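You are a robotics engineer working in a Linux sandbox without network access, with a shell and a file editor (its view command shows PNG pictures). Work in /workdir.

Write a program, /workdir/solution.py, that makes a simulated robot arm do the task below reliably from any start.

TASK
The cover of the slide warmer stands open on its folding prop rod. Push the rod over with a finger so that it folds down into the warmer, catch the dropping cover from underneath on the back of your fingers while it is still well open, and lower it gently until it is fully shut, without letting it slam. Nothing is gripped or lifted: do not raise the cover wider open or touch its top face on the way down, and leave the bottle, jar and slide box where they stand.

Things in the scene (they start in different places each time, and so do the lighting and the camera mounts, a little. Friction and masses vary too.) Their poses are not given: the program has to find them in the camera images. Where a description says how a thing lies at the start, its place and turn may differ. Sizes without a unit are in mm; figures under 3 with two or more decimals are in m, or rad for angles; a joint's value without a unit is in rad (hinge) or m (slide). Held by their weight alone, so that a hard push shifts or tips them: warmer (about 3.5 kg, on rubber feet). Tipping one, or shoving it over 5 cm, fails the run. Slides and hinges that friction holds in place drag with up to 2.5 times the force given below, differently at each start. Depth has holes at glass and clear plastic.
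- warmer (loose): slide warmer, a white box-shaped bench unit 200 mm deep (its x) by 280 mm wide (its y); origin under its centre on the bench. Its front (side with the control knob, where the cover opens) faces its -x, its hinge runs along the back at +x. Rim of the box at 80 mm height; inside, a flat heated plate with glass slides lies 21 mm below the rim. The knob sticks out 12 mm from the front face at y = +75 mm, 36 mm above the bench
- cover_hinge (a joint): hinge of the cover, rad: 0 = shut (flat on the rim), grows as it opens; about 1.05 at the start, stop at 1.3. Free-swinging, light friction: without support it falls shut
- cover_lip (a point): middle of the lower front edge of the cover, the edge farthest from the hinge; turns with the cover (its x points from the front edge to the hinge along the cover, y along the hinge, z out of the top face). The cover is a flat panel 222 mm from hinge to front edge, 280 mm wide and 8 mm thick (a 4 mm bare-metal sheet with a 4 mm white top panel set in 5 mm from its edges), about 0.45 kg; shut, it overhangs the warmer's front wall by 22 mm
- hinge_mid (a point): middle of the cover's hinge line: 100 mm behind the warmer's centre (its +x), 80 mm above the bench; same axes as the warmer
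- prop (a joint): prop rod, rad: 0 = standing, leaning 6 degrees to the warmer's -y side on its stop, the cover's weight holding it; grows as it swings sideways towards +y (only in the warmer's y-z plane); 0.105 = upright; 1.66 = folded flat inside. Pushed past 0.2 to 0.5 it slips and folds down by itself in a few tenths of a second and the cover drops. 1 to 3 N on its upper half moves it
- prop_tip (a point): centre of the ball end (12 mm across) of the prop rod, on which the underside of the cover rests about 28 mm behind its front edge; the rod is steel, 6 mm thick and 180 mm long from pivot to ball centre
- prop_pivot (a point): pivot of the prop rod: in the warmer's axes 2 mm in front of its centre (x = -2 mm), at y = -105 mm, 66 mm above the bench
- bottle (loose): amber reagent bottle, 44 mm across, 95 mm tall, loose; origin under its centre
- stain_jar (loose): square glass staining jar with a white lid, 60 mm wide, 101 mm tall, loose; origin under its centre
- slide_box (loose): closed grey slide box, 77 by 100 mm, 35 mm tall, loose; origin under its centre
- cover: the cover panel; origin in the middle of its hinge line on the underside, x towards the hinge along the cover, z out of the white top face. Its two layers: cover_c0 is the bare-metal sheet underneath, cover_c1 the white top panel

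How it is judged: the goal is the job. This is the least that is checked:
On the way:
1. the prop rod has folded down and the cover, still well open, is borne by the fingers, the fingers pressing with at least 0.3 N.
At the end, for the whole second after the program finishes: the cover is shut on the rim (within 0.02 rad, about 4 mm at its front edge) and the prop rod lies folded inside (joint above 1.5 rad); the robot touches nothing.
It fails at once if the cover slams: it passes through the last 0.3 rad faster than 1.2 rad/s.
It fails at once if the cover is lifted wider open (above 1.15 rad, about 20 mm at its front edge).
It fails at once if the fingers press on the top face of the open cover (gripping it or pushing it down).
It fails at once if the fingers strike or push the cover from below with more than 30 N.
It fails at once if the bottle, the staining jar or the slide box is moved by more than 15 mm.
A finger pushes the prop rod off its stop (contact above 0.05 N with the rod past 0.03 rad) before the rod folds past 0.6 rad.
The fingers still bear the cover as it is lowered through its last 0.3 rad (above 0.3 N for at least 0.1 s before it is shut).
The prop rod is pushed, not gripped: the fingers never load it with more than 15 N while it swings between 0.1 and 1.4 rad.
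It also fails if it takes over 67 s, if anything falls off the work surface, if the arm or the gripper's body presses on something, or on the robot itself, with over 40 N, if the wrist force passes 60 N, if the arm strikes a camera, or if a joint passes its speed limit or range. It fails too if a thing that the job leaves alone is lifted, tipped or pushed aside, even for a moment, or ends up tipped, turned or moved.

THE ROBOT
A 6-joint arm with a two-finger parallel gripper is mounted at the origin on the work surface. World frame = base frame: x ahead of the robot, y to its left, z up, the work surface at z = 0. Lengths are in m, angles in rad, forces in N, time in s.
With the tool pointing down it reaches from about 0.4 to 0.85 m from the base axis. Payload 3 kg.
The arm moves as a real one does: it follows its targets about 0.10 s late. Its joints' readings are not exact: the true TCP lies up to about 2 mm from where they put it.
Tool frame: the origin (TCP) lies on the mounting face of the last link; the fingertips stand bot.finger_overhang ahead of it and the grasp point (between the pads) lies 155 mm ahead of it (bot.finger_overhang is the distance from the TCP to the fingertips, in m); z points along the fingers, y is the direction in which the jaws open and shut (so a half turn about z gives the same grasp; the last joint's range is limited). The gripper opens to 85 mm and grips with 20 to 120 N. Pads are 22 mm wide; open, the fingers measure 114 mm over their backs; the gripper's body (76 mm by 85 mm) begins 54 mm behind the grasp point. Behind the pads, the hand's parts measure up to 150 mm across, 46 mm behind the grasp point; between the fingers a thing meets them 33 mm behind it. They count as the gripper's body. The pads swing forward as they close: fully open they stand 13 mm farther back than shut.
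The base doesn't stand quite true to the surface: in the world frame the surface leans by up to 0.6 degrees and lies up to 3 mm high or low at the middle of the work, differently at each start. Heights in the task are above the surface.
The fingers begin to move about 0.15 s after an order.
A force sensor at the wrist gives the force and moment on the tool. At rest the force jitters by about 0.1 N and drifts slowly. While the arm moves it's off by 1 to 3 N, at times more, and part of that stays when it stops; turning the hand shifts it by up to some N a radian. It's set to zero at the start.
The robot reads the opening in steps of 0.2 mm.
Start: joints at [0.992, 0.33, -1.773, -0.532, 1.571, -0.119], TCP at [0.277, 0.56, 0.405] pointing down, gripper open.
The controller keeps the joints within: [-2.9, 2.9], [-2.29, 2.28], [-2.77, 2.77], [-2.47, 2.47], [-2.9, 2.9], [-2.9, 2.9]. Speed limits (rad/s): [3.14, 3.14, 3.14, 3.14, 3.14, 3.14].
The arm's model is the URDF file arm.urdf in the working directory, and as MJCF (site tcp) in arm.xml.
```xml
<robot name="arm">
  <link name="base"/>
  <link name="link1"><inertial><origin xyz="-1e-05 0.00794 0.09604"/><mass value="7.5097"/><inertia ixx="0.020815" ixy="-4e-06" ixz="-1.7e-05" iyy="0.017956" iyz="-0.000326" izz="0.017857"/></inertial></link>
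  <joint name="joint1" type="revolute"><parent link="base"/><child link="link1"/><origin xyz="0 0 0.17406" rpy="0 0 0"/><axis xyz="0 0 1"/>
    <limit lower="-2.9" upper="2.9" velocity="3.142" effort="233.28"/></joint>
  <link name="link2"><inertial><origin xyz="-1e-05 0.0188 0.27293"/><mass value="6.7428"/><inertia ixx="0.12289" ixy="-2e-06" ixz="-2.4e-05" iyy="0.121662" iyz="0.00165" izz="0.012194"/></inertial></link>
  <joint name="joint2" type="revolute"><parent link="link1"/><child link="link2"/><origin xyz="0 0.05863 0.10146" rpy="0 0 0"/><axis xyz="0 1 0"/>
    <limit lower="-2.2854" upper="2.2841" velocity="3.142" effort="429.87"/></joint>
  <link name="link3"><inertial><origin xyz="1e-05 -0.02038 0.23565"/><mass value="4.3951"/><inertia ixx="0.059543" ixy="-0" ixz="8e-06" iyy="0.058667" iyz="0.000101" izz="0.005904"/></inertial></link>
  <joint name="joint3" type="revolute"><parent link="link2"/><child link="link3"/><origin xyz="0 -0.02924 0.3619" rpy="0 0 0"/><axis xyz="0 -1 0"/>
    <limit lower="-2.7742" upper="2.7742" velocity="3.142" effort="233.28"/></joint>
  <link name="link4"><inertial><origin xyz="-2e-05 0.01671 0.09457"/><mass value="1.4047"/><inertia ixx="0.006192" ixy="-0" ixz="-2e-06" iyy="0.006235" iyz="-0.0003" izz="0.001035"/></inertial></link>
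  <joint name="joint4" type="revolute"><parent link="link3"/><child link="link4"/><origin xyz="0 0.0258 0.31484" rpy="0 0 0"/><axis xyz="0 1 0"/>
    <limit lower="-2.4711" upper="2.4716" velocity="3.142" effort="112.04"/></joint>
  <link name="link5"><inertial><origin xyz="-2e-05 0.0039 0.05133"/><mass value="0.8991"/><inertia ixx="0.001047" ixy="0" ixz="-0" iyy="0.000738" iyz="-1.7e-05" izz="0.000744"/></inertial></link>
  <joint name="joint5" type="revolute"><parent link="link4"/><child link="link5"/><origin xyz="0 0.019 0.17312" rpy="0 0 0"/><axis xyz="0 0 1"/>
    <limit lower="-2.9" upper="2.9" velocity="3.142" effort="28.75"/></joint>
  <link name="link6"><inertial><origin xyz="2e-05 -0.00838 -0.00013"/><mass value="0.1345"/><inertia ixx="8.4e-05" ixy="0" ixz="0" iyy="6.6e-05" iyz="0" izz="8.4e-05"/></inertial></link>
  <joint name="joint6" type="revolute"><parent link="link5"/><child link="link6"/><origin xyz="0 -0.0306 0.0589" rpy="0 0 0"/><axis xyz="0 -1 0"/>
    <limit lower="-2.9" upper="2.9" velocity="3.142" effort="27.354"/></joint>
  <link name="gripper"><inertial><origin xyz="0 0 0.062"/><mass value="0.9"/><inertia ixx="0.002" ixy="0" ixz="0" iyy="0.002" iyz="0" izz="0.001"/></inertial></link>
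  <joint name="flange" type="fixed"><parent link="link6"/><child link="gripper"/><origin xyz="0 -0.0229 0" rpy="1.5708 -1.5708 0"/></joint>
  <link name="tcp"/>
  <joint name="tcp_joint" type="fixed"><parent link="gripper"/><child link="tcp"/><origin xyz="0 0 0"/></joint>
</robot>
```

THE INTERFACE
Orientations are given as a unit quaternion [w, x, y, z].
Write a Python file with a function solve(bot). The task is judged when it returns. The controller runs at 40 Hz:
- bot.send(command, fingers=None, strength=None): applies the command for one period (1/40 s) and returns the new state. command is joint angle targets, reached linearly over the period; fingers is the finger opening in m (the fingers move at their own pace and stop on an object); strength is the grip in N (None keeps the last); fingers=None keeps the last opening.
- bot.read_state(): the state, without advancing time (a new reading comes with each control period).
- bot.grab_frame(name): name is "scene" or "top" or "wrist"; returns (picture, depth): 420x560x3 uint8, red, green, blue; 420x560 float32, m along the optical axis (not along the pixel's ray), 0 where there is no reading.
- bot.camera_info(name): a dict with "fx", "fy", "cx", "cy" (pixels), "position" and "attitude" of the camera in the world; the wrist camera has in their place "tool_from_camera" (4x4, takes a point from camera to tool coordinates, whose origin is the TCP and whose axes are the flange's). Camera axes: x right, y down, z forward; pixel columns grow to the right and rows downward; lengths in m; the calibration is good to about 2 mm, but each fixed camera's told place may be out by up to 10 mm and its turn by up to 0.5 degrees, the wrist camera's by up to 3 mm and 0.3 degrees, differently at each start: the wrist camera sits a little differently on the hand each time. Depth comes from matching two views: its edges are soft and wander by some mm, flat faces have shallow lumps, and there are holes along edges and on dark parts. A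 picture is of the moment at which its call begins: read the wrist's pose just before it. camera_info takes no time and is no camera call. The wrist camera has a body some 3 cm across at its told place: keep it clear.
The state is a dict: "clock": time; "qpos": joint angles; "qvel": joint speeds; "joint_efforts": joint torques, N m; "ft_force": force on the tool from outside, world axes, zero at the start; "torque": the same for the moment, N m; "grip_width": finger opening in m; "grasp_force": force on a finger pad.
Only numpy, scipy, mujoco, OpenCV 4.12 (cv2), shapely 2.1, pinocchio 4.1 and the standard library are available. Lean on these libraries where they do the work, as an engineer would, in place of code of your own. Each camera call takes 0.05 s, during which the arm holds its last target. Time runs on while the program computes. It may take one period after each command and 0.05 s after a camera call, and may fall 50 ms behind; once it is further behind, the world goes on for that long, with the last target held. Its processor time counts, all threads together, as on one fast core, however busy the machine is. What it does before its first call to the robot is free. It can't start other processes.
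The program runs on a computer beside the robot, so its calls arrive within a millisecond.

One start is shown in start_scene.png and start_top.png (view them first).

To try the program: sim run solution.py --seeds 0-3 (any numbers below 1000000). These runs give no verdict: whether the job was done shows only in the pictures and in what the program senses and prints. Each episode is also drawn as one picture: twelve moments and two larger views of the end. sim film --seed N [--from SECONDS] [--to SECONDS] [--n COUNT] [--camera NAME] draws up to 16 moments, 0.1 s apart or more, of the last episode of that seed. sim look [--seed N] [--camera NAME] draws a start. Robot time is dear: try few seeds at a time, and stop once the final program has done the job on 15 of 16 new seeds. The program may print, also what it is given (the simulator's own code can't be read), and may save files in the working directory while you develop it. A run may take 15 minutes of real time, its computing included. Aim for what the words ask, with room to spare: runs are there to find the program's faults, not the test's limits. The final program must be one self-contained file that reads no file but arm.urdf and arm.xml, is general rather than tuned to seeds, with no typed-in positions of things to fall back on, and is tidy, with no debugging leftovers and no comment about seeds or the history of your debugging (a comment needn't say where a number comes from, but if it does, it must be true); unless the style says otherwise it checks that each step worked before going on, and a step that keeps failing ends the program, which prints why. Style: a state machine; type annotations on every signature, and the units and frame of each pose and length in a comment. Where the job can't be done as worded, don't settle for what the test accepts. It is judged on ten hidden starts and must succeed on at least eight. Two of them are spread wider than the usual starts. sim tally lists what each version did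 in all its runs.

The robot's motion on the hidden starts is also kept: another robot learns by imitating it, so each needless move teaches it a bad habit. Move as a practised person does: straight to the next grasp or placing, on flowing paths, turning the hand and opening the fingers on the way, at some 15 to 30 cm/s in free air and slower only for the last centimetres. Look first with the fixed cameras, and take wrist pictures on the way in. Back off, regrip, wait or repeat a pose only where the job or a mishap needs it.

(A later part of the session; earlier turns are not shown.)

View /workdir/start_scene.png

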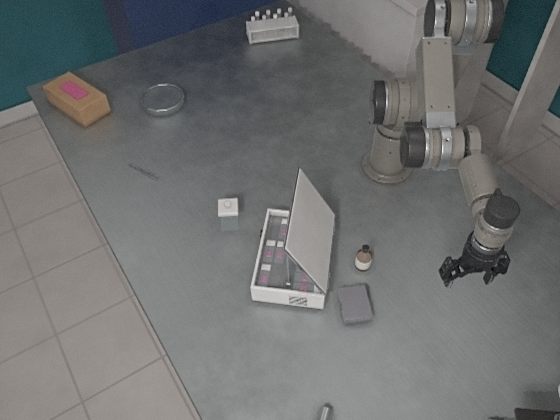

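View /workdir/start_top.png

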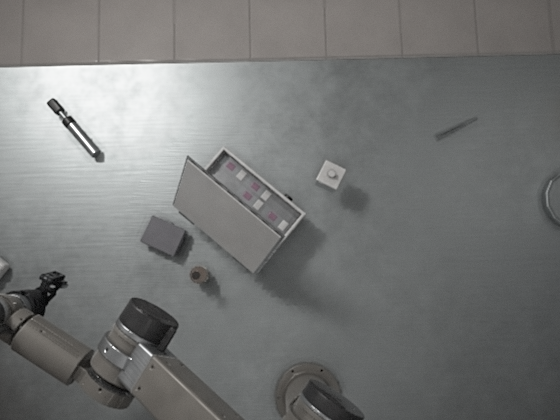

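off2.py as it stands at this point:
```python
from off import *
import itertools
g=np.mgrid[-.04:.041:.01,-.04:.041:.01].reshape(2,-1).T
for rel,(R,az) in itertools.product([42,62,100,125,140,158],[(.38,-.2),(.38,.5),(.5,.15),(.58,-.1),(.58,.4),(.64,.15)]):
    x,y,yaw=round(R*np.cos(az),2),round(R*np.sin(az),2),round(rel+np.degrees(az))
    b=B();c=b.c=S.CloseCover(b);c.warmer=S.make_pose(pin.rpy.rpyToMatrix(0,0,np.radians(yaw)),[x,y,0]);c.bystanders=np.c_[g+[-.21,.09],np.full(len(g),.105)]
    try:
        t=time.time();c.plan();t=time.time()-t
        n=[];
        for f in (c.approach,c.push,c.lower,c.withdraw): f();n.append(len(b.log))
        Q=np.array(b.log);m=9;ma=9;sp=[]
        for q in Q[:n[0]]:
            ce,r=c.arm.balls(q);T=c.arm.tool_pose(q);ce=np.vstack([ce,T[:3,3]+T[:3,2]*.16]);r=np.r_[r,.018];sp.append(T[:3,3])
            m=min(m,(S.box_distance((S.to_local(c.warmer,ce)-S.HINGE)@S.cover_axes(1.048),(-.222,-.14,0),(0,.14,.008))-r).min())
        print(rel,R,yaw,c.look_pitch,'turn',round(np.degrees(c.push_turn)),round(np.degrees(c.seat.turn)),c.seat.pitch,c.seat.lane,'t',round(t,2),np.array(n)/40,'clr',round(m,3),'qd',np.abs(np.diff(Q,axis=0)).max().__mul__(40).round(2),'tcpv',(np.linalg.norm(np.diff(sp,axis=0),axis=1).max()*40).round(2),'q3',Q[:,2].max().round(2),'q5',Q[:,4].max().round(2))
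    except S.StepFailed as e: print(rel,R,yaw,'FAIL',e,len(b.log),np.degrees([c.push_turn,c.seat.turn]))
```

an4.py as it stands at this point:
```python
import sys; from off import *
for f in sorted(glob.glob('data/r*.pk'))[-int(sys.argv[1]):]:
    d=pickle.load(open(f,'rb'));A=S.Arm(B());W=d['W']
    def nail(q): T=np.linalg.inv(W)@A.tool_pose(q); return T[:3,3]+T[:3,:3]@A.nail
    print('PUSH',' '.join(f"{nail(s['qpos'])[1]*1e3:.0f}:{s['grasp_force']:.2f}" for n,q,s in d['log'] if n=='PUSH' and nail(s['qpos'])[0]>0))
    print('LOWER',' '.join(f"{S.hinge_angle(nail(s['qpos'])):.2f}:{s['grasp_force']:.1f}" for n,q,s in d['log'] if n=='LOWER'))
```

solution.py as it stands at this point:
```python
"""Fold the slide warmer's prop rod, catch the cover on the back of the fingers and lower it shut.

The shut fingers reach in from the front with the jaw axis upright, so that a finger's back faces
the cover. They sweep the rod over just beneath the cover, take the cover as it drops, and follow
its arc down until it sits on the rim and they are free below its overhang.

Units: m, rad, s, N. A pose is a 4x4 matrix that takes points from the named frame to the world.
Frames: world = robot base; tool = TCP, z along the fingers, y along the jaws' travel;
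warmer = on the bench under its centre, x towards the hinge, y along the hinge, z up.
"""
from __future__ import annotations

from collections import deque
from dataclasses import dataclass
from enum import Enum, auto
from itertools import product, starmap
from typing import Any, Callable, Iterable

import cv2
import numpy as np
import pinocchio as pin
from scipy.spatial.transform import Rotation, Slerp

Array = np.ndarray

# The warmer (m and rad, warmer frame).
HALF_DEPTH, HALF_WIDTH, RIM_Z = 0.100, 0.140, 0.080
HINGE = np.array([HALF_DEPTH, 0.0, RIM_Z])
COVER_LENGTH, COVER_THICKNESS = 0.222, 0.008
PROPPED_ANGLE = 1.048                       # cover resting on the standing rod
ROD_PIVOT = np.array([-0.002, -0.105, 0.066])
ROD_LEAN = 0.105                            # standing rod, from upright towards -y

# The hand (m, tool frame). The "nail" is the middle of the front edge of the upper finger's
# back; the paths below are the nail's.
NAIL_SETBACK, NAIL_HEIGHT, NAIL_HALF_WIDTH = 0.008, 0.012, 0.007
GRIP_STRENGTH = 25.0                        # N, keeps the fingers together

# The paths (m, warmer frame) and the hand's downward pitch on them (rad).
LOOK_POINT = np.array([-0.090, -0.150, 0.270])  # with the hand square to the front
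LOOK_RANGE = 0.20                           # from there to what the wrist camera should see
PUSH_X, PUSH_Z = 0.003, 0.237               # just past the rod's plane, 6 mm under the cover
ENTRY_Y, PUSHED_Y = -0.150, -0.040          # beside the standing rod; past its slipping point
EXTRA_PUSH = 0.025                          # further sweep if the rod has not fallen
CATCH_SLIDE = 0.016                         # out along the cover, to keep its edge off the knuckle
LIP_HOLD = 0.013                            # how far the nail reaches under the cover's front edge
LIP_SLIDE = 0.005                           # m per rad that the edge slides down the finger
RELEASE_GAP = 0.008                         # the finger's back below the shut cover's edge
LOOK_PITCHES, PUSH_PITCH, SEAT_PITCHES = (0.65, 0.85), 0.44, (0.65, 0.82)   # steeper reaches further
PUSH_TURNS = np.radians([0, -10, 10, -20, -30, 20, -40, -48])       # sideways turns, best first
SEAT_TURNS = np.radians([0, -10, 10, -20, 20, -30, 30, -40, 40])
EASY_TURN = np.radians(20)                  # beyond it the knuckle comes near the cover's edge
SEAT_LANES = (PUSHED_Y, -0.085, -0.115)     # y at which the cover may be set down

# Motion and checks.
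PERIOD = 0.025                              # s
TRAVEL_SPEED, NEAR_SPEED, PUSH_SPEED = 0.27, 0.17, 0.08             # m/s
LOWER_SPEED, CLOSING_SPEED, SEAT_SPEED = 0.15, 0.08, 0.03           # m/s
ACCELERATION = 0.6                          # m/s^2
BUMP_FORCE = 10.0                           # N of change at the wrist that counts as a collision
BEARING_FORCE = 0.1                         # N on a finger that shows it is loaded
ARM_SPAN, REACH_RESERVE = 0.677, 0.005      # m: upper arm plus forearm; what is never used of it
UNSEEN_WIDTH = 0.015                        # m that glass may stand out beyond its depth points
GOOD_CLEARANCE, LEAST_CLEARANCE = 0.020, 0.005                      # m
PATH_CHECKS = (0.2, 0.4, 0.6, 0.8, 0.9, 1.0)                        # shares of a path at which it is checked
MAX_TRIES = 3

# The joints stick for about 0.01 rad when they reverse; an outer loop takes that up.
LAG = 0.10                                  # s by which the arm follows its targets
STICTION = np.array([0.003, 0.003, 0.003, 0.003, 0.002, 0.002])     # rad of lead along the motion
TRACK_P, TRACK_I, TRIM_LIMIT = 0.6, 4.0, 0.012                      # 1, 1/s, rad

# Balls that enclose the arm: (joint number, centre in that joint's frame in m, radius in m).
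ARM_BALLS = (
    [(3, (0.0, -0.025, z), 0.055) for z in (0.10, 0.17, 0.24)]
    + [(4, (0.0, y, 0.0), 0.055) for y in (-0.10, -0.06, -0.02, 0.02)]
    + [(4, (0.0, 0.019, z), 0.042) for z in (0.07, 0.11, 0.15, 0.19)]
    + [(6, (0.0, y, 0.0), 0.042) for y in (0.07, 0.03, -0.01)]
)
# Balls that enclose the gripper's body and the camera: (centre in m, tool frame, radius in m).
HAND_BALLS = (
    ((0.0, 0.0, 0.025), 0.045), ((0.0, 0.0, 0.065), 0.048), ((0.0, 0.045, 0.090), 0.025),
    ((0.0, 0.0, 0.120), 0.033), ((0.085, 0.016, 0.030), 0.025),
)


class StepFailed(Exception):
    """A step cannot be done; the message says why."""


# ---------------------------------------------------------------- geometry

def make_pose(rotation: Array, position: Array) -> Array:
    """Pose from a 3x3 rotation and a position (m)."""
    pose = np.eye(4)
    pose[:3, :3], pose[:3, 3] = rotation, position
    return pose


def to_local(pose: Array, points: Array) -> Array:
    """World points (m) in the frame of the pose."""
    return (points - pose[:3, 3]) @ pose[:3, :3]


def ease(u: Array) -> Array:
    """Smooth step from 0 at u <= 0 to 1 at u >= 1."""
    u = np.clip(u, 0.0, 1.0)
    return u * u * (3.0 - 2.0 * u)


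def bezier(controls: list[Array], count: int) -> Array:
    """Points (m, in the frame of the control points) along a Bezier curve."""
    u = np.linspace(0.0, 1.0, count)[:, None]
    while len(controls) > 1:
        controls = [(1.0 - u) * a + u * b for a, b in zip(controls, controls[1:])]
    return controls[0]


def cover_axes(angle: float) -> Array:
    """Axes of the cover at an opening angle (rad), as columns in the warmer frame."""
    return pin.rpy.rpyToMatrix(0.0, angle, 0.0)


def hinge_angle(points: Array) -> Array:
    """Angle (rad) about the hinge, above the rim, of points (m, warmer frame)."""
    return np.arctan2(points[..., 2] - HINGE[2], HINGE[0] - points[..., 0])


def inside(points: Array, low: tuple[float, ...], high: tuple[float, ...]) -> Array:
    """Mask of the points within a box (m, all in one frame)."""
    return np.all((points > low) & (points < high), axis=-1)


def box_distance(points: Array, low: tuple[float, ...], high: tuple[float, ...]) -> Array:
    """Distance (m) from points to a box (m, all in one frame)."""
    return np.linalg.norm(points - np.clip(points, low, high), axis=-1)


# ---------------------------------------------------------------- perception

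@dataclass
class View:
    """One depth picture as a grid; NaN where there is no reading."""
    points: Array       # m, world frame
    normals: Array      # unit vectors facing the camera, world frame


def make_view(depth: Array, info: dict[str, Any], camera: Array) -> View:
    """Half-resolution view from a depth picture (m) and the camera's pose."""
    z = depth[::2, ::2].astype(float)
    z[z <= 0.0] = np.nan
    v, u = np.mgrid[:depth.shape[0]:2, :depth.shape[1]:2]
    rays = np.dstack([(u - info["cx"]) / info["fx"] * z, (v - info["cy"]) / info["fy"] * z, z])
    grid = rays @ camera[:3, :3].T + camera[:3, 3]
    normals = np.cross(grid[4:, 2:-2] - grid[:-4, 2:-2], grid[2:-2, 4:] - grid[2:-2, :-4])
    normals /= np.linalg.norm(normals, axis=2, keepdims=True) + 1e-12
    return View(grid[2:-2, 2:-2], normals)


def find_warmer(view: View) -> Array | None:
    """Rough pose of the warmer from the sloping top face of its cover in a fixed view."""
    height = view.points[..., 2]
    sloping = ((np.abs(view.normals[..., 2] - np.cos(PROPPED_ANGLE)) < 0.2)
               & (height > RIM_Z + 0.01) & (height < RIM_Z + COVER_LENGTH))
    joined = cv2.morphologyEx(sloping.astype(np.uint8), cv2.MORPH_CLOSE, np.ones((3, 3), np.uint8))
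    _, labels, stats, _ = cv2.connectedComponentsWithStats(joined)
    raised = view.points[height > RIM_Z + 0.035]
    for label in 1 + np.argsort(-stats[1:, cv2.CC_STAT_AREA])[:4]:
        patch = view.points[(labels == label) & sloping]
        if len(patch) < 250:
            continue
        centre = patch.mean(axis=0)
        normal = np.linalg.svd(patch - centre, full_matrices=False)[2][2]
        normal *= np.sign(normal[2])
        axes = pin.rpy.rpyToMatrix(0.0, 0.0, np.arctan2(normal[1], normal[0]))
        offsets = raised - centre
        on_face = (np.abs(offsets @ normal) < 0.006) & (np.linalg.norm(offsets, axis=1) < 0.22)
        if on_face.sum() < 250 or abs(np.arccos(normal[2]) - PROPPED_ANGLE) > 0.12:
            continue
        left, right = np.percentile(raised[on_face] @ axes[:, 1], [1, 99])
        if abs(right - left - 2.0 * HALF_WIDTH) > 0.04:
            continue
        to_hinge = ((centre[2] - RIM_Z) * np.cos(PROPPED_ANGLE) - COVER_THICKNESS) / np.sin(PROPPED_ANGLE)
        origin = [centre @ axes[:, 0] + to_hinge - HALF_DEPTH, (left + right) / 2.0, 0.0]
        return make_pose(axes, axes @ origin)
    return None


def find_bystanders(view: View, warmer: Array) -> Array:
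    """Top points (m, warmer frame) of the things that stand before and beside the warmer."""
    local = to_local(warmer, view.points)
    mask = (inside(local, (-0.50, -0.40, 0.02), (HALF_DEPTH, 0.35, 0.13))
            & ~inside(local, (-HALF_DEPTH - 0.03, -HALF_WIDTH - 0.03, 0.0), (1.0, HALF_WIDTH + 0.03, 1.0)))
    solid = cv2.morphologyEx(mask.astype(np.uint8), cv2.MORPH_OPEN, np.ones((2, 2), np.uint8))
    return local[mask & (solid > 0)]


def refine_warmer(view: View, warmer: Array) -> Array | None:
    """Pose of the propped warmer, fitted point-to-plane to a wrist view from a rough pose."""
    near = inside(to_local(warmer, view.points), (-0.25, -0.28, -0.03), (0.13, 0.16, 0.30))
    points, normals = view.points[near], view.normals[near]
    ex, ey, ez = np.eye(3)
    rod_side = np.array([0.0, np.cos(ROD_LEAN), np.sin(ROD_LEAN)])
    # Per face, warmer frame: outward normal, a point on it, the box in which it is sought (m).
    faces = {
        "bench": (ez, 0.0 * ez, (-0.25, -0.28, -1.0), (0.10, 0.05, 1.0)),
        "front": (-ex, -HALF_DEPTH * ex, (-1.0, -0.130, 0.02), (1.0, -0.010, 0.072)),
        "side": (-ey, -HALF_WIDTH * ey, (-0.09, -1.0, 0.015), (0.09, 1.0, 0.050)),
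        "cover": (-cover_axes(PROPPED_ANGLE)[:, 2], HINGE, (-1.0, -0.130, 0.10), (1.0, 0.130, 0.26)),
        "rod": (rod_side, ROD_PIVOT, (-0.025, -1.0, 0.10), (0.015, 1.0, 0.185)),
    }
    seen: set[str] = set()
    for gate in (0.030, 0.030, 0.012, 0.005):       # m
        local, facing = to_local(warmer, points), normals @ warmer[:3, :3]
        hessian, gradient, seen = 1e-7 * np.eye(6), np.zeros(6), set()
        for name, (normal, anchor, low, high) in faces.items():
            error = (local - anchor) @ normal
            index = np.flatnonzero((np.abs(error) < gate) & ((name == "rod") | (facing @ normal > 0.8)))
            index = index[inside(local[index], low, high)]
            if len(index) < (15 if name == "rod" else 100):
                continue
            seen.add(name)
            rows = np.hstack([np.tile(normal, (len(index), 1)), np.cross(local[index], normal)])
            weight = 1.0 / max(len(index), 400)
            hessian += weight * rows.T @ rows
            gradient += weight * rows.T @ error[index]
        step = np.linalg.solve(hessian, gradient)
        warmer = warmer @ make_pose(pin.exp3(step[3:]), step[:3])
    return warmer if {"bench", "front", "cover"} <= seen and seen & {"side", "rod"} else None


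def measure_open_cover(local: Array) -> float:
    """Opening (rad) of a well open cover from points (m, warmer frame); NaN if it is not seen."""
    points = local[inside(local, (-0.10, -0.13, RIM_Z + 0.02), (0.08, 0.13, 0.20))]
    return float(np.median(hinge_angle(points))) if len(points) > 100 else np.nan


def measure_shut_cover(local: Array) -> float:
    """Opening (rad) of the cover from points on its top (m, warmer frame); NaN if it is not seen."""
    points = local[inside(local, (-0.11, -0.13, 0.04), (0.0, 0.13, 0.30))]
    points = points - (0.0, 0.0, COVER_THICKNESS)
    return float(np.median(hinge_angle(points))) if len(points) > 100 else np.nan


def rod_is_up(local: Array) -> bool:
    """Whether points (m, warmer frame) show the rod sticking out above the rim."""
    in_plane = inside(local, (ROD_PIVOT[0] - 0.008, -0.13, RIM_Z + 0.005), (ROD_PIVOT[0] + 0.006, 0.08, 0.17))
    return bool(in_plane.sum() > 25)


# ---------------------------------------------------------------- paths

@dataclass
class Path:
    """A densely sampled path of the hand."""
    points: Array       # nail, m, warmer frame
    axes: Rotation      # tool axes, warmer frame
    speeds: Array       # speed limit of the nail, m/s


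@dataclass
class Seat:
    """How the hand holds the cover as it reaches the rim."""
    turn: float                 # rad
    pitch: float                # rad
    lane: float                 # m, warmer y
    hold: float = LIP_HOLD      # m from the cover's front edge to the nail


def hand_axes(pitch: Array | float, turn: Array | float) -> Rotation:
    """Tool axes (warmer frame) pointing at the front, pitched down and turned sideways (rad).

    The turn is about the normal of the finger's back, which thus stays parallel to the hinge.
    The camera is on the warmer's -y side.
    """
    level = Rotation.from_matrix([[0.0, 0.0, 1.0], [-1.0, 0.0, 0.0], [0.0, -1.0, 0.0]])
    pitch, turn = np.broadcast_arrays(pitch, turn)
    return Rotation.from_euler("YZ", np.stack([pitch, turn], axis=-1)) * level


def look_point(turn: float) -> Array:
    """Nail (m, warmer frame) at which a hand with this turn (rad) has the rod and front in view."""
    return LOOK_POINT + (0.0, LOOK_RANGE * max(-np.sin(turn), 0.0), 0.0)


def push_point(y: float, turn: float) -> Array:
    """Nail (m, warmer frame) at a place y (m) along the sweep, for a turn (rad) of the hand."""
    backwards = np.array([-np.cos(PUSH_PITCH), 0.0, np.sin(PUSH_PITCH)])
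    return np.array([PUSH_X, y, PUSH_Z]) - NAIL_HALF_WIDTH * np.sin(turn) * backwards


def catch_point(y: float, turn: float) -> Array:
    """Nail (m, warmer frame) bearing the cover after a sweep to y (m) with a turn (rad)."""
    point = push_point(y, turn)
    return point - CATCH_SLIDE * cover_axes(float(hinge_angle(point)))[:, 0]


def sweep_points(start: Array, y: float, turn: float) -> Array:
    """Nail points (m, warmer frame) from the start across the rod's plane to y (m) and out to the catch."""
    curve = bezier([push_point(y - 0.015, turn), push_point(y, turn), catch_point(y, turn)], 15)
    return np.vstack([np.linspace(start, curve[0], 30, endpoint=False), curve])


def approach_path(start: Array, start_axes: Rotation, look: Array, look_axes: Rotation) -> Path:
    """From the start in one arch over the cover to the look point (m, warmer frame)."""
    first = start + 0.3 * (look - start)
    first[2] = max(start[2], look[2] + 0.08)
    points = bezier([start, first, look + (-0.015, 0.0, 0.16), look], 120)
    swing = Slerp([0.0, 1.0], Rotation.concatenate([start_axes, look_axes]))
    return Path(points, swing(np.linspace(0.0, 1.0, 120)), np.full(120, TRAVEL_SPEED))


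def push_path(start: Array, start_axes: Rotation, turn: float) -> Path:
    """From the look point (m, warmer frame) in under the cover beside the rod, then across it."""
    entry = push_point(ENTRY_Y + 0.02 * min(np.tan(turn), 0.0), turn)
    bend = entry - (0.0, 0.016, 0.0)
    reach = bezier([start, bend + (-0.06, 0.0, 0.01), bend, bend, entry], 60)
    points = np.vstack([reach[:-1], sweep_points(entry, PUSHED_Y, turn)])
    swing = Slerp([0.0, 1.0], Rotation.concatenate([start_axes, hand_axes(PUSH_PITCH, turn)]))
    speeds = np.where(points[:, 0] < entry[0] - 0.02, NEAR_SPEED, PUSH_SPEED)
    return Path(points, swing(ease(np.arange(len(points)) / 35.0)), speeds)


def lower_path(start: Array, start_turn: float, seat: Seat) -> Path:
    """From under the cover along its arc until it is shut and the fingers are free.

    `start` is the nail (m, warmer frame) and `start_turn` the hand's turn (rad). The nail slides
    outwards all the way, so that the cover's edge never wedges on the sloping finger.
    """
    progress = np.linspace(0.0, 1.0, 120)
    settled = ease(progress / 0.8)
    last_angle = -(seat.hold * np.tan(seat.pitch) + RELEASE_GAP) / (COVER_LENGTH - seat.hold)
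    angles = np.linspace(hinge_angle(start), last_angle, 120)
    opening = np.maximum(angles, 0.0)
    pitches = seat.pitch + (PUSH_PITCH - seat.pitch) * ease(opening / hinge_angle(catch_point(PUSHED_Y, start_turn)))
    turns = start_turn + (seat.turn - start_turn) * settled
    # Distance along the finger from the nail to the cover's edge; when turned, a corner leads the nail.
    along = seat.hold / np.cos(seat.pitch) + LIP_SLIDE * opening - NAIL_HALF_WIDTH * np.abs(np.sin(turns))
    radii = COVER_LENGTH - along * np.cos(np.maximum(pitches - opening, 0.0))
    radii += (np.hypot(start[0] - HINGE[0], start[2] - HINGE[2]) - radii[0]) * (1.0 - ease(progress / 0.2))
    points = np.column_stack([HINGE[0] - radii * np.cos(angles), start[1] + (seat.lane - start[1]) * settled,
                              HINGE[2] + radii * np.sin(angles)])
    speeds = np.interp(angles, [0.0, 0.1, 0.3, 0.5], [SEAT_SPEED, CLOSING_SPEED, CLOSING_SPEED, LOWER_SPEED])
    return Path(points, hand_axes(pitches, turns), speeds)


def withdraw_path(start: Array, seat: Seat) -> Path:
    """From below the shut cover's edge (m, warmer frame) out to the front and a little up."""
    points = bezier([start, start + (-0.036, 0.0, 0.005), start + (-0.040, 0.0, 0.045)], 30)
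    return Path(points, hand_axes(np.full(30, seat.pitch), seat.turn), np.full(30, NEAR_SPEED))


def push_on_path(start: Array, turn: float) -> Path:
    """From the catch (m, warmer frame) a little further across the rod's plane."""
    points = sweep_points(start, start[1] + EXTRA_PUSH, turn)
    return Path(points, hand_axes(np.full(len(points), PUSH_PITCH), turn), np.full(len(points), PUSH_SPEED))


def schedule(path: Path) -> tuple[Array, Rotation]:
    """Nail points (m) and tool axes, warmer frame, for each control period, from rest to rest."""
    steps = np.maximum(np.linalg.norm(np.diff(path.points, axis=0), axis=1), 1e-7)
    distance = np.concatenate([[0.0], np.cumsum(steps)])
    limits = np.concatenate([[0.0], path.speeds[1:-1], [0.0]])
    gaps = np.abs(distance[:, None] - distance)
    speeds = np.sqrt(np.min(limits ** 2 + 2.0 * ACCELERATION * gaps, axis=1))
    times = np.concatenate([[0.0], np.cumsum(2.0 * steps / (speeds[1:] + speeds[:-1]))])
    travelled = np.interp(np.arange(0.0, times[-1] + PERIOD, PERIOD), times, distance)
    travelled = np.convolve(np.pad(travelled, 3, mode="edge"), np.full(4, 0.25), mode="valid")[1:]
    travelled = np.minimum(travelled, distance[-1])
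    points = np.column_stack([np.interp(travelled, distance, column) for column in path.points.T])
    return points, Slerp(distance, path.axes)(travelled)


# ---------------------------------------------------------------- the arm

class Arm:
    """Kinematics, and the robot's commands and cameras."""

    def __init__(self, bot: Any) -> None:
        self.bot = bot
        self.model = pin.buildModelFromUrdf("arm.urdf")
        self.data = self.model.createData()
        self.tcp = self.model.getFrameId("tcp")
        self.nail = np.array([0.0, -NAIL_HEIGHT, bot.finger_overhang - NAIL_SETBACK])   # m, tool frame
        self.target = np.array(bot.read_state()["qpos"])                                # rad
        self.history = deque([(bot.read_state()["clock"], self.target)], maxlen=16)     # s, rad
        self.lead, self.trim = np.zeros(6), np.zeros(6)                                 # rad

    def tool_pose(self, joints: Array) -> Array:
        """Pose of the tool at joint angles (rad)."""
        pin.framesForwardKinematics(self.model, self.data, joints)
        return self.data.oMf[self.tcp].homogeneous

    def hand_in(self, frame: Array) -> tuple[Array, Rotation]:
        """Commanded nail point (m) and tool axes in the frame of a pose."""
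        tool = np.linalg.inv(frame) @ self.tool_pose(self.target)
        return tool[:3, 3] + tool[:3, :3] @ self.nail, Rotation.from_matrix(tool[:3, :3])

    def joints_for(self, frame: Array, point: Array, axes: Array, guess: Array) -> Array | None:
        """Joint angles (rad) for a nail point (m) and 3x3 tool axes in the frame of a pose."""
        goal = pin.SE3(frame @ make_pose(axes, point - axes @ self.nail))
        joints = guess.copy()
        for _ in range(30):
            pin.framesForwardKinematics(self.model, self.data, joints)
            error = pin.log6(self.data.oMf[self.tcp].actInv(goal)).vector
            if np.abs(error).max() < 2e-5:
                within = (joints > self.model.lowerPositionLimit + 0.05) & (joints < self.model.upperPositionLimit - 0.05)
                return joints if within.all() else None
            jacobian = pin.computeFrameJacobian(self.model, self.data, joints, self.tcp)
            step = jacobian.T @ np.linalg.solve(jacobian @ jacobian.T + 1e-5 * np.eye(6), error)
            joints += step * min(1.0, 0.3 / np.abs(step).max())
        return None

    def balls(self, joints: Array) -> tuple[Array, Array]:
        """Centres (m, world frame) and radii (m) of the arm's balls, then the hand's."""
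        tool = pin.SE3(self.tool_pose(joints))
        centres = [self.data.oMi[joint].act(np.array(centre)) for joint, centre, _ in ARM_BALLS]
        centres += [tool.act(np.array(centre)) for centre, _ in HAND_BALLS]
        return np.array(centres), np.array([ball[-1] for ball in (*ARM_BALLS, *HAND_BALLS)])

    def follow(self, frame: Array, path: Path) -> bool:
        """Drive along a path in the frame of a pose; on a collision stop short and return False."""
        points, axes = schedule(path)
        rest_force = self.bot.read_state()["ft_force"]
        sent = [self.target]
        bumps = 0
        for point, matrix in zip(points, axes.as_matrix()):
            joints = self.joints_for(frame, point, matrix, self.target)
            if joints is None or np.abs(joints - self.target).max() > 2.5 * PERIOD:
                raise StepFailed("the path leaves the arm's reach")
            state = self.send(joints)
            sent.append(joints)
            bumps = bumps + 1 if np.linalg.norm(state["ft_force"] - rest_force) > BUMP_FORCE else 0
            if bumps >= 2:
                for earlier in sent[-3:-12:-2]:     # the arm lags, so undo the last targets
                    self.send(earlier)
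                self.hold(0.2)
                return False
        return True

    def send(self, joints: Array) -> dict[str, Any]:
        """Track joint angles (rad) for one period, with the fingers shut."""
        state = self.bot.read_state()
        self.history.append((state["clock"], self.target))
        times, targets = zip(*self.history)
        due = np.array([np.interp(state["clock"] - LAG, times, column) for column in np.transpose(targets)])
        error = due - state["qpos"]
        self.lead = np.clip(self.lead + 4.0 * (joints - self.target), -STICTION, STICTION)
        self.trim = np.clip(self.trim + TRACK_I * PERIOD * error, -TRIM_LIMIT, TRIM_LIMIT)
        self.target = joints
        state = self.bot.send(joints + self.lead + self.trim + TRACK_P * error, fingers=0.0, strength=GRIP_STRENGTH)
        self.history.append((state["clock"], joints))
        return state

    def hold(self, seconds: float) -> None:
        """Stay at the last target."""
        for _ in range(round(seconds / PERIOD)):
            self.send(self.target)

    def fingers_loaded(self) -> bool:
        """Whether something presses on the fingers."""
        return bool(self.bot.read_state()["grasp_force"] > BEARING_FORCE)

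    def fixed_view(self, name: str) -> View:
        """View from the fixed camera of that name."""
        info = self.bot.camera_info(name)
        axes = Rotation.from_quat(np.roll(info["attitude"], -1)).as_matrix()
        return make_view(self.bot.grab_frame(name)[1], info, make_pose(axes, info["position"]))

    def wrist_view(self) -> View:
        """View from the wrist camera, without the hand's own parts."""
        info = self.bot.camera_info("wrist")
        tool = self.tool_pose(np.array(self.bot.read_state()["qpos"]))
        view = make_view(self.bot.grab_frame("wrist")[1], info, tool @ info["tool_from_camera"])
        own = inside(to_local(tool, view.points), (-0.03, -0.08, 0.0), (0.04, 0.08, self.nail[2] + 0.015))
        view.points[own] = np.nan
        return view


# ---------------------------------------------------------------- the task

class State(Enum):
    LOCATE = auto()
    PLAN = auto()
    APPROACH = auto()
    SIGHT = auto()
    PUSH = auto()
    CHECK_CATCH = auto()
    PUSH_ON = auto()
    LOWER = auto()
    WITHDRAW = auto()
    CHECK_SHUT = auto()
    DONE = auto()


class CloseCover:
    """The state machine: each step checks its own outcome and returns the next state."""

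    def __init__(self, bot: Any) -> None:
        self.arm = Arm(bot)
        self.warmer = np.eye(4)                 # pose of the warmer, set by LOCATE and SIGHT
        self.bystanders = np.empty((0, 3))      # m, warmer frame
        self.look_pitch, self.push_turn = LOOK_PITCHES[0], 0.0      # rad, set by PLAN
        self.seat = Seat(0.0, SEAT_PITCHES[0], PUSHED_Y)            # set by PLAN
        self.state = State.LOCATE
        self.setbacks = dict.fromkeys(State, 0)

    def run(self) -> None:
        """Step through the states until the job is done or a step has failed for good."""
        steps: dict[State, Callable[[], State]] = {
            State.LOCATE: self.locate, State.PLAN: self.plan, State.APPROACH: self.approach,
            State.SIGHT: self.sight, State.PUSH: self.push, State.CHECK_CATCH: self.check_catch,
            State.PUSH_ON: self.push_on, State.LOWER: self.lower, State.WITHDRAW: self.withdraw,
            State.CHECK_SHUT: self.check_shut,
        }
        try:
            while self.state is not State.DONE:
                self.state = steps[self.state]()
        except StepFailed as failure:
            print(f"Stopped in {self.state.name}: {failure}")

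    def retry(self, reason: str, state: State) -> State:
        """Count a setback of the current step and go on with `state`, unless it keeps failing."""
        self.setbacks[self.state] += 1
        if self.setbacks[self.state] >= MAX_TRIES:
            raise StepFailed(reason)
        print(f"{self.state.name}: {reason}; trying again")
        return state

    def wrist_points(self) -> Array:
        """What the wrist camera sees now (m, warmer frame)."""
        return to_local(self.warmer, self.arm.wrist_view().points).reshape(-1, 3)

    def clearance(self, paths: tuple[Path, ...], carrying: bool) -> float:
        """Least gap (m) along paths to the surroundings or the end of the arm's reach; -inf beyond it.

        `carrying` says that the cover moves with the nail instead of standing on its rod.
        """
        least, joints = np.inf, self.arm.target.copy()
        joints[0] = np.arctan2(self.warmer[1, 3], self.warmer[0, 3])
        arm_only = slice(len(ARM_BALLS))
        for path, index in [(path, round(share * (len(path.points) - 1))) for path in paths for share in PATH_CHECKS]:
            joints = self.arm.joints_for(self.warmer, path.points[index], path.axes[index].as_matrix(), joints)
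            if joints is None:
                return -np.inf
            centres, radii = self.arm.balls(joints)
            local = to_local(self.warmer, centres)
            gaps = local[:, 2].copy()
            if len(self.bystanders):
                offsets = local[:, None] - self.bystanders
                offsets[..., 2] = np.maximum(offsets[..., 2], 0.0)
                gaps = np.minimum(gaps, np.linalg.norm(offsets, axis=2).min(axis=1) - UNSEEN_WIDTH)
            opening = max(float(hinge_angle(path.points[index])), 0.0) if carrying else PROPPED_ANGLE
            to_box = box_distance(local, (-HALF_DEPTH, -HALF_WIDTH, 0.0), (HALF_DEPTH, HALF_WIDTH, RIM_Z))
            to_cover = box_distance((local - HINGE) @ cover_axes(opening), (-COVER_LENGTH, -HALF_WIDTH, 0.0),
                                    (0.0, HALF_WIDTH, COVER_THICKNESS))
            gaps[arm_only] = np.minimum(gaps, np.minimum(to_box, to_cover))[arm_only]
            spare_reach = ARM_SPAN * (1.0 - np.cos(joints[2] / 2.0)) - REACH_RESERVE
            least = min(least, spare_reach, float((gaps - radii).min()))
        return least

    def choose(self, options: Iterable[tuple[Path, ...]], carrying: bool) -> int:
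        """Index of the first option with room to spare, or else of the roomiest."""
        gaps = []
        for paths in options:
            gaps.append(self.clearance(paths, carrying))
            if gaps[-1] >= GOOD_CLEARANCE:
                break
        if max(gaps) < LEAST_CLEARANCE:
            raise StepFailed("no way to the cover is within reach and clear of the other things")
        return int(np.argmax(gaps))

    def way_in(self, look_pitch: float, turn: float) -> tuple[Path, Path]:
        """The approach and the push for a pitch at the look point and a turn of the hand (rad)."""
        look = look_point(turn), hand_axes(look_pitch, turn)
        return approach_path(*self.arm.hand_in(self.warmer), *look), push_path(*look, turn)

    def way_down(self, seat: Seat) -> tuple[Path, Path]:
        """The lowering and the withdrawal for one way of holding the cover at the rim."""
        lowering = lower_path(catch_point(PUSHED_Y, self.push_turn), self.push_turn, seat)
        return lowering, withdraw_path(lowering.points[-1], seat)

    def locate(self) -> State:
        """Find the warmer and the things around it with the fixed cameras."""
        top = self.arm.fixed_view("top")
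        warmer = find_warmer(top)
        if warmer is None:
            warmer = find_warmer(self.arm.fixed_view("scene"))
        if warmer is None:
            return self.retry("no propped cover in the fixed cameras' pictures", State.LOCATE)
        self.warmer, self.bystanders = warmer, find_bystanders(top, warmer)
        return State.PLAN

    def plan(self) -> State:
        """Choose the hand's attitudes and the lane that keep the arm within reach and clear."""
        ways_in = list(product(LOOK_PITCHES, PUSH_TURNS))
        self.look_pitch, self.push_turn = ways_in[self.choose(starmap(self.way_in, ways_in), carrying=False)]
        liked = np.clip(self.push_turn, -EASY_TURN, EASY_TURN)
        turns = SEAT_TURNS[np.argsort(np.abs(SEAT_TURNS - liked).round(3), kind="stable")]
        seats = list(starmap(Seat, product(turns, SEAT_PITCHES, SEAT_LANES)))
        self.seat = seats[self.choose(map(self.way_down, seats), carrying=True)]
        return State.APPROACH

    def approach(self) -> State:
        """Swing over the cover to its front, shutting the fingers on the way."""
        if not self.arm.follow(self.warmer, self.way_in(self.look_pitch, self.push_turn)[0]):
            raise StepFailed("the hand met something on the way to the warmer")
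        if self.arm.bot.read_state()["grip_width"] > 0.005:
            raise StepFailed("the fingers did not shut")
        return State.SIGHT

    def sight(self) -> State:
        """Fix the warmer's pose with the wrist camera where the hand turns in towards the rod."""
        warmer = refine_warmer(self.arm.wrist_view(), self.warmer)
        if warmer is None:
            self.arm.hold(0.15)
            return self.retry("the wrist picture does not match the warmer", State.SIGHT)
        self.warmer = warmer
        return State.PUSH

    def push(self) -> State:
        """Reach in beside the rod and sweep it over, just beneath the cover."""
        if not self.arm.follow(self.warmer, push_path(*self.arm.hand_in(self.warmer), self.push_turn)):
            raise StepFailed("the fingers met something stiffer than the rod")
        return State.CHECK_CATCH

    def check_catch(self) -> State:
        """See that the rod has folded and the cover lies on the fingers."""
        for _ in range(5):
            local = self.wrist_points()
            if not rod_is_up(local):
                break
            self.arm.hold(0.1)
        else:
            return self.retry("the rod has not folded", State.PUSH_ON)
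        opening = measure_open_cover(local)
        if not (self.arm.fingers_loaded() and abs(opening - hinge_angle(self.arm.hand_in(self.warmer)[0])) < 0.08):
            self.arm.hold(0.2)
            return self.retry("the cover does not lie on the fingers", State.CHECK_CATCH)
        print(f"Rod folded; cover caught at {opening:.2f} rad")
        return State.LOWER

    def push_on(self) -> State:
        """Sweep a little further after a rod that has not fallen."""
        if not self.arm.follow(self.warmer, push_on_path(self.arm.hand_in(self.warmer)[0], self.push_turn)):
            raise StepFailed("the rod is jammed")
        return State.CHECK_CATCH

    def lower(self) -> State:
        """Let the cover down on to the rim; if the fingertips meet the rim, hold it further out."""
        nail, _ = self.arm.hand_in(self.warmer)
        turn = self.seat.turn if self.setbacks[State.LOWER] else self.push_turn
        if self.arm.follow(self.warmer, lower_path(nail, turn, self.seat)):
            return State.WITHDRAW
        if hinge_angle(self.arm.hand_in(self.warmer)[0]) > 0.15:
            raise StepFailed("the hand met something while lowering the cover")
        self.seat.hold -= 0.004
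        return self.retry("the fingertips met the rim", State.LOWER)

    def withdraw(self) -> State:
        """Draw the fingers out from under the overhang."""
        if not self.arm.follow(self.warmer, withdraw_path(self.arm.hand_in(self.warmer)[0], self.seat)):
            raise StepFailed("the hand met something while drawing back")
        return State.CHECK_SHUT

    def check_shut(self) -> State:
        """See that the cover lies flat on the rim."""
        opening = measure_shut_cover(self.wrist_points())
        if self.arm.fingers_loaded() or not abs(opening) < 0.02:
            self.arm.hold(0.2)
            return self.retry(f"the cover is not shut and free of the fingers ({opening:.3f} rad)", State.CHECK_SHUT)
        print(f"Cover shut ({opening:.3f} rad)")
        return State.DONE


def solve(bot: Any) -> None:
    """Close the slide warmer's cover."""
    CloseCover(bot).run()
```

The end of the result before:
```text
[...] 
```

```bash
cd /workdir; python3 - <<'E'
s=open('solution.py').read()
def R(a,b):
    global s
    assert s.count(a)==1,a
    s=s.replace(a,b)
R("LIP_SLIDE = 0.005                           # m per rad that the edge slides down the finger","LIP_SLIDE = 0.005                           # how far the edge slides down the finger near the end")
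R("LIP_SLIDE * opening - NAIL_HALF_WIDTH * np.abs(np.sin(turns))","LIP_SLIDE * np.tanh(opening / 0.3) - NAIL_HALF_WIDTH * np.abs(np.sin(turns))")
R("(0.65, 0.82)","(0.65, 0.78)")
R("BUMP_FORCE = 10.0                           # N of change at the wrist that counts as a collision","BUMP_FORCE = 14.0                           # N of change at the wrist that counts as a collision\nLOWER_BUMP_FORCE, RIM_FORCE = 20.0, 7.0     # N, the same while lowering: in all, and upwards")
R("BEARING_FORCE = 0.1 ","BEARING_FORCE = 0.02")
R('''    def follow(self, frame: Array, path: Path) -> bool:
        """Drive along a path in the frame of a pose; on a collision stop short and return False."""''','''    def follow(self, frame: Array, path: Path, limit: float = BUMP_FORCE, up_limit: float = BUMP_FORCE) -> bool:
        """Drive along a path in the frame of a pose.

        If the wrist force changes by more than `limit`, or upwards by more than `up_limit` (N),
        stop short and return False.
        """''')
R('''            bumps = bumps + 1 if np.linalg.norm(state["ft_force"] - rest_force) > BUMP_FORCE else 0''','''            force = state["ft_force"] - rest_force      # N, world axes
            bumps = bumps + 1 if np.linalg.norm(force) > limit or force[2] > up_limit else 0''')
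R("lower_path(nail, turn, self.seat)):","lower_path(nail, turn, self.seat), LOWER_BUMP_FORCE, RIM_FORCE):")
R("list(starmap(Seat, product(turns, SEAT_PITCHES, SEAT_LANES)))","[Seat(turn, pitch, lane) for pitch, turn, lane in product(SEAT_PITCHES, turns, SEAT_LANES)]")
R("hand_in(self.warmer)[0]) > 0.15:","hand_in(self.warmer)[0]) > 0.2:")
open('solution.py','w').write(s)
E
OMP_NUM_THREADS=1 python3 off2.py | cut -c1-130 | tail -16
(cat solution.py dbg_tail.py; cat <<'E'
def _hook(c):
    p=c.plan
    def plan():
        r=p(); c.push_turn=np.radians(10); c.seat=Seat(np.radians(10),.65,-.04,.0215); return r
    c.plan=plan
E
) > dbg3.py; sim run dbg3.py --seeds 5; python3 an4.py 1; cat solution.py dbg_tail.py > dbg.py;  sim run dbg.py --seeds 100-103
```

```text
125 0.5 134 0.65 turn -10 -10 0.65 -0.085 t 0.02 [3.05 5.85 8.75 9.5 ] clr 0.058 qd 1.02 tcpv 0.36 q3 -0.73 q5 2.37
125 0.58 119 0.65 turn -20 -20 0.65 -0.085 t 0.03 [ 3.7    6.675  9.6   10.35 ] clr 0.052 qd 1.09 tcpv 0.34 q3 -0.51 q5 2.54
125 0.58 148 0.65 turn -20 -20 0.65 -0.085 t 0.03 [2.675 5.65  8.575 9.325] clr 0.062 qd 1.05 tcpv 0.38 q3 -0.58 q5 2.54
125 0.64 134 0.65 turn -30 -30 0.78 -0.115 t 0.16 [ 3.3   6.5   9.6  10.35] clr 0.055 qd 0.92 tcpv 0.35 q3 -0.68 q5 2.68
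140 0.38 129 0.65 turn 0 0 0.65 -0.04 t 0.01 [3.325 6.    8.85  9.6  ] clr 0.063 qd 0.9 tcpv 0.36 q3 -0.91 q5 2.07
140 0.38 169 0.65 turn 0 0 0.65 -0.04 t 0.01 [2.075 4.75  7.6   8.35 ] clr 0.074 qd 1.22 tcpv 0.39 q3 -0.94 q5 2.08
140 0.5 149 0.65 turn -20 -20 0.65 -0.085 t 0.03 [2.975 5.95  8.875 9.625] clr 0.06 qd 1.02 tcpv 0.37 q3 -0.78 q5 2.36
140 0.58 134 0.65 turn -40 -30 0.78 -0.115 t 0.17 [ 3.675  7.1   10.2   10.95 ] clr 0.053 qd 0.94 tcpv 0.35 q3 -0.69 q5 2.68
140 0.58 163 0.65 turn -30 -30 0.78 -0.115 t 0.16 [2.625 5.825 8.925 9.675] clr 0.063 qd 1.23 tcpv 0.39 q3 -0.55 q5 2.54
140 0.64 149 0.65 turn -40 -40 0.78 -0.115 t 0.19 [ 3.275  6.7    9.8   10.55 ] clr 0.056 qd 1.24 tcpv 0.36 q3 -0.56 q5 2.69
158 0.38 147 0.65 turn 0 0 0.65 -0.04 t 0.01 [3.125 5.8   8.65  9.4  ] clr 0.074 qd 0.91 tcpv 0.35 q3 -0.86 q5 1.9
158 0.38 187 0.65 turn 0 0 0.65 -0.04 t 0.01 [1.925 4.6   7.45  8.2  ] clr 0.074 qd 1.47 tcpv 0.37 q3 -0.88 q5 1.91
158 0.5 167 0.65 turn -30 -30 0.65 -0.115 t 0.07 [2.925 6.125 9.125 9.875] clr 0.063 qd 1.22 tcpv 0.37 q3 -0.59 q5 2.32
158 0.58 152 0.85 turn -48 -40 0.78 -0.115 t 0.22 [ 3.65   7.275 10.375 11.125] clr 0.057 qd 1.34 tcpv 0.35 q3 -0.37 q5 2.61
158 0.58 181 0.85 turn -48 -40 0.78 -0.115 t 0.22 [ 2.65   6.275  9.375 10.125] clr 0.065 qd 1.22 tcpv 0.39 q3 -0.46 q5 2.62
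158 0.64 167 FAIL no way to the cover is within reach and clear of the other things 1 [0. 0.]
seed 5: ran (11.55 s)
  peaks (forces smoothed over 0.04 s; joint_speed as a share of its limit): {'wrist_N': 28.58, 'joint_speed': 0.19}
  printed:
    Rod folded; cover caught at 1.03 rad
    LOWER: the fingertips met the rim; trying again
    Cover shut (0.003 rad)
    W [ 0.508  0.191 -0.001] 90 {'look_pitch': 0.65, 'push_turn': 0.17, 'seat': [0.175, 0.65, -0.04, 0.017]} {'APPROACH': 0.07, 'PUSH': 3.15, 'LOWER': 5.9, 'WITHDRAW': 9.47}
    first touch [   6. -132.  237.] pushG 0.8 rodticks 14 seat at [-102.9  -39.9   59.9] end z 60.0 G lower 0.0 24.17 G other 0.12 xerr -2.3 2.1 w 0.42
seed 5 drawn, picture: /workdir/pics/film_24_5.png
1 run
PUSH -161:0.00 -159:0.00 -157:0.00 -156:0.00 -154:0.00 -153:0.00 -151:0.00 -149:0.00 -146:0.00 -144:0.00 -142:0.00 -140:0.00 -138:0.00 -136:0.00 -134:0.00 -132:0.24 -130:0.23 -128:0.23 -126:0.22 -124:0.22 -122:0.21 -120:0.20 -118:0.20 -116:0.20 -114:0.17 -112:0.14 -110:0.09 -108:0.05 -106:0.03 -104:0.02 -102:0.02 -100:0.02 -98:0.02 -96:0.01 -94:0.00 -92:0.00 -90:0.00 -88:0.00 -86:0.00 -84:0.00 -82:0.00 -80:0.00 -78:0.00 -76:0.00 -74:0.67 -72:0.53 -70:0.53 -68:0.59 -66:0.70 -64:0.81 -62:0.81 -60:0.81 -58:0.82 -56:0.81 -54:0.81 -52:0.82 -50:0.82 -49:0.82 -47:0.80 -46:0.81 -45:0.80
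LOWER 1.02:0.7 1.02:0.7 1.02:0.7 1.02:0.5 1.02:0.2 1.02:0.3 1.02:0.2 1.01:0.2 1.01:0.1 1.00:0.1 0.99:0.1 0.98:0.2 0.96:0.2 0.95:0.2 0.93:0.2 0.92:0.2 0.90:0.2 0.88:0.2 0.86:0.2 0.84:0.3 0.82:0.3 0.80:0.3 0.78:0.3 0.76:0.3 0.74:0.3 0.72:0.2 0.70:0.2 0.68:0.3 0.66:0.3 0.64:0.3 0.62:0.3 0.61:0.3 0.59:0.3 0.57:0.4 0.55:0.5 0.53:0.6 0.51:0.8 0.49:0.9 0.47:1.1 0.45:1.1 0.44:1.0 0.42:1.0 0.40:1.3 0.39:1.5 0.38:1.7 0.36:1.8 0.35:1.9 0.34:2.0 0.33:2.1 0.31:2.2 0.30:2.4 0.29:2.6 0.28:2.8 0.27:2.8 0.26:2.8 0.25:2.7 0.24:2.7 0.23:2.7 0.22:2.6 0.21:2.6 0.20:2.5 0.19:2.4 0.18:2.4 0.17:2.2 0.16:2.1 0.15:2.0 0.14:1.8 0.13:1.7 0.12:1.6 0.11:1.6 0.10:2.6 0.09:6.6 0.09:10.1 0.08:15.5 0.08:24.2 0.08:22.0 0.08:21.9 0.08:14.9 0.08:8.1 0.09:2.1 0.10:1.7 0.10:1.6 0.11:1.7 0.12:2.1 0.13:1.9 0.14:2.9 0.15:3.7 0.15:4.1 0.15:4.0 0.15:4.1 0.15:4.1 0.15:4.4 0.14:3.7 0.14:2.0 0.14:0.5 0.13:0.5 0.13:0.4 0.12:0.4 0.11:0.4 0.10:0.4 0.09:0.4 0.08:0.4 0.07:0.5 0.06:0.6 0.05:0.6 0.05:0.6 0.04:0.6 0.03:0.6 0.03:0.5 0.02:0.5 0.02:0.5 0.01:0.5 0.01:0.5 0.00:0.5 -0.00:0.5 -0.00:0.5 -0.01:0.5 -0.01:0.6 -0.02:0.6 -0.02:0.6 -0.02:0.7 -0.03:0.7 -0.03:0.7 -0.03:0.7 -0.04:0.8 -0.04:0.8 -0.04:0.8 -0.05:0.7 -0.05:0.7 -0.06:0.3 -0.06:0.0 -0.06:0.0 -0.07:0.0 -0.07:0.0 -0.07:0.0 -0.08:0.0 -0.08:0.0 -0.08:0.0 -0.09:0.0 -0.09:0.0 -0.09:0.0 -0.10:0.0 -0.10:0.1
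seed 100: ran (10.9 s)
  peaks (forces smoothed over 0.04 s; joint_speed as a share of its limit): {'wrist_N': 3.06, 'joint_speed': 0.3}
  printed:
    Rod folded; cover caught at 1.02 rad
    Cover shut (-0.001 rad)
    W [0.515 0.164 0.001] 114 {'look_pitch': 0.65, 'push_turn': 0.0, 'seat': [0.0, 0.65, -0.04, 0.013]} {'APPROACH': 0.07, 'PUSH': 3.17, 'LOWER': 5.97, 'WITHDRAW': 8.82}
    first touch [   4. -137.  237.] pushG 1.8 rodticks 16 seat at [-108.8  -39.9   69.1] end z 63.0 G lower 0.2 1.12 G other 0.0 xerr -0.9 0.1 w 0.42
seed 101: ran (11.45 s)
  peaks (forces smoothed over 0.04 s; joint_speed as a share of its limit): {'wrist_N': 3.09, 'joint_speed': 0.24}
  printed:
    Rod folded; cover caught at 1.02 rad
    Cover shut (0.004 rad)
    W [ 0.579  0.019 -0.001] 86 {'look_pitch': 0.65, 'push_turn': 0.0, 'seat': [0.0, 0.65, -0.04, 0.013]} {'APPROACH': 0.07, 'PUSH': 3.8, 'LOWER': 6.53, 'WITHDRAW': 9.38}
    first touch [   5. -137.  237.] pushG 2.8 rodticks 17 seat at [-108.9  -39.9   70.7] end z 63.0 G lower 0.22 0.97 G other 0.0 xerr -0.6 0.1 w 0.42
seed 102: ran (10.65 s)
  peaks (forces smoothed over 0.04 s; joint_speed as a share of its limit): {'wrist_N': 3.15, 'joint_speed': 0.2}
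  printed:
    Rod folded; cover caught at 1.03 rad
    Cover shut (0.000 rad)
    W [ 0.42   0.137 -0.002] 112 {'look_pitch': 0.65, 'push_turn': 0.0, 'seat': [0.0, 0.65, -0.04, 0.013]} {'APPROACH': 0.07, 'PUSH': 3.0, 'LOWER': 5.72, 'WITHDRAW': 8.57}
    first touch [   2. -133.  238.] pushG 0.7 rodticks 17 seat at [-108.8  -39.7   69.8] end z 63.0 G lower 0.37 1.12 G other 0.0 xerr -1.1 0.1 w 0.41
seed 103: ran (11.22 s)
  peaks (forces smoothed over 0.04 s; joint_speed as a share of its limit): {'wrist_N': 3.55, 'joint_speed': 0.37}
  printed:
    Rod folded; cover caught at 1.01 rad
    Cover shut (-0.004 rad)
    W [ 0.508 -0.031 -0.001] 107 {'look_pitch': 0.65, 'push_turn': 0.0, 'seat': [0.0, 0.65, -0.04, 0.013]} {'APPROACH': 0.07, 'PUSH': 3.65, 'LOWER': 6.3, 'WITHDRAW': 9.15}
    first touch [   4. -137.  237.] pushG 1.2 rodticks 19 seat at [-108.8  -39.9   71.4] end z 63.0 G lower 0.31 1.2 G other 0.0 xerr -1.1 0.1 w 0.41
seed 100 drawn, picture: /workdir/pics/film_28_100.png
seed 101 drawn, picture: /workdir/pics/film_28_101.png
seed 102 drawn, picture: /workdir/pics/film_28_102.png
seed 103 drawn, picture: /workdir/pics/film_28_103.png
4 run
```

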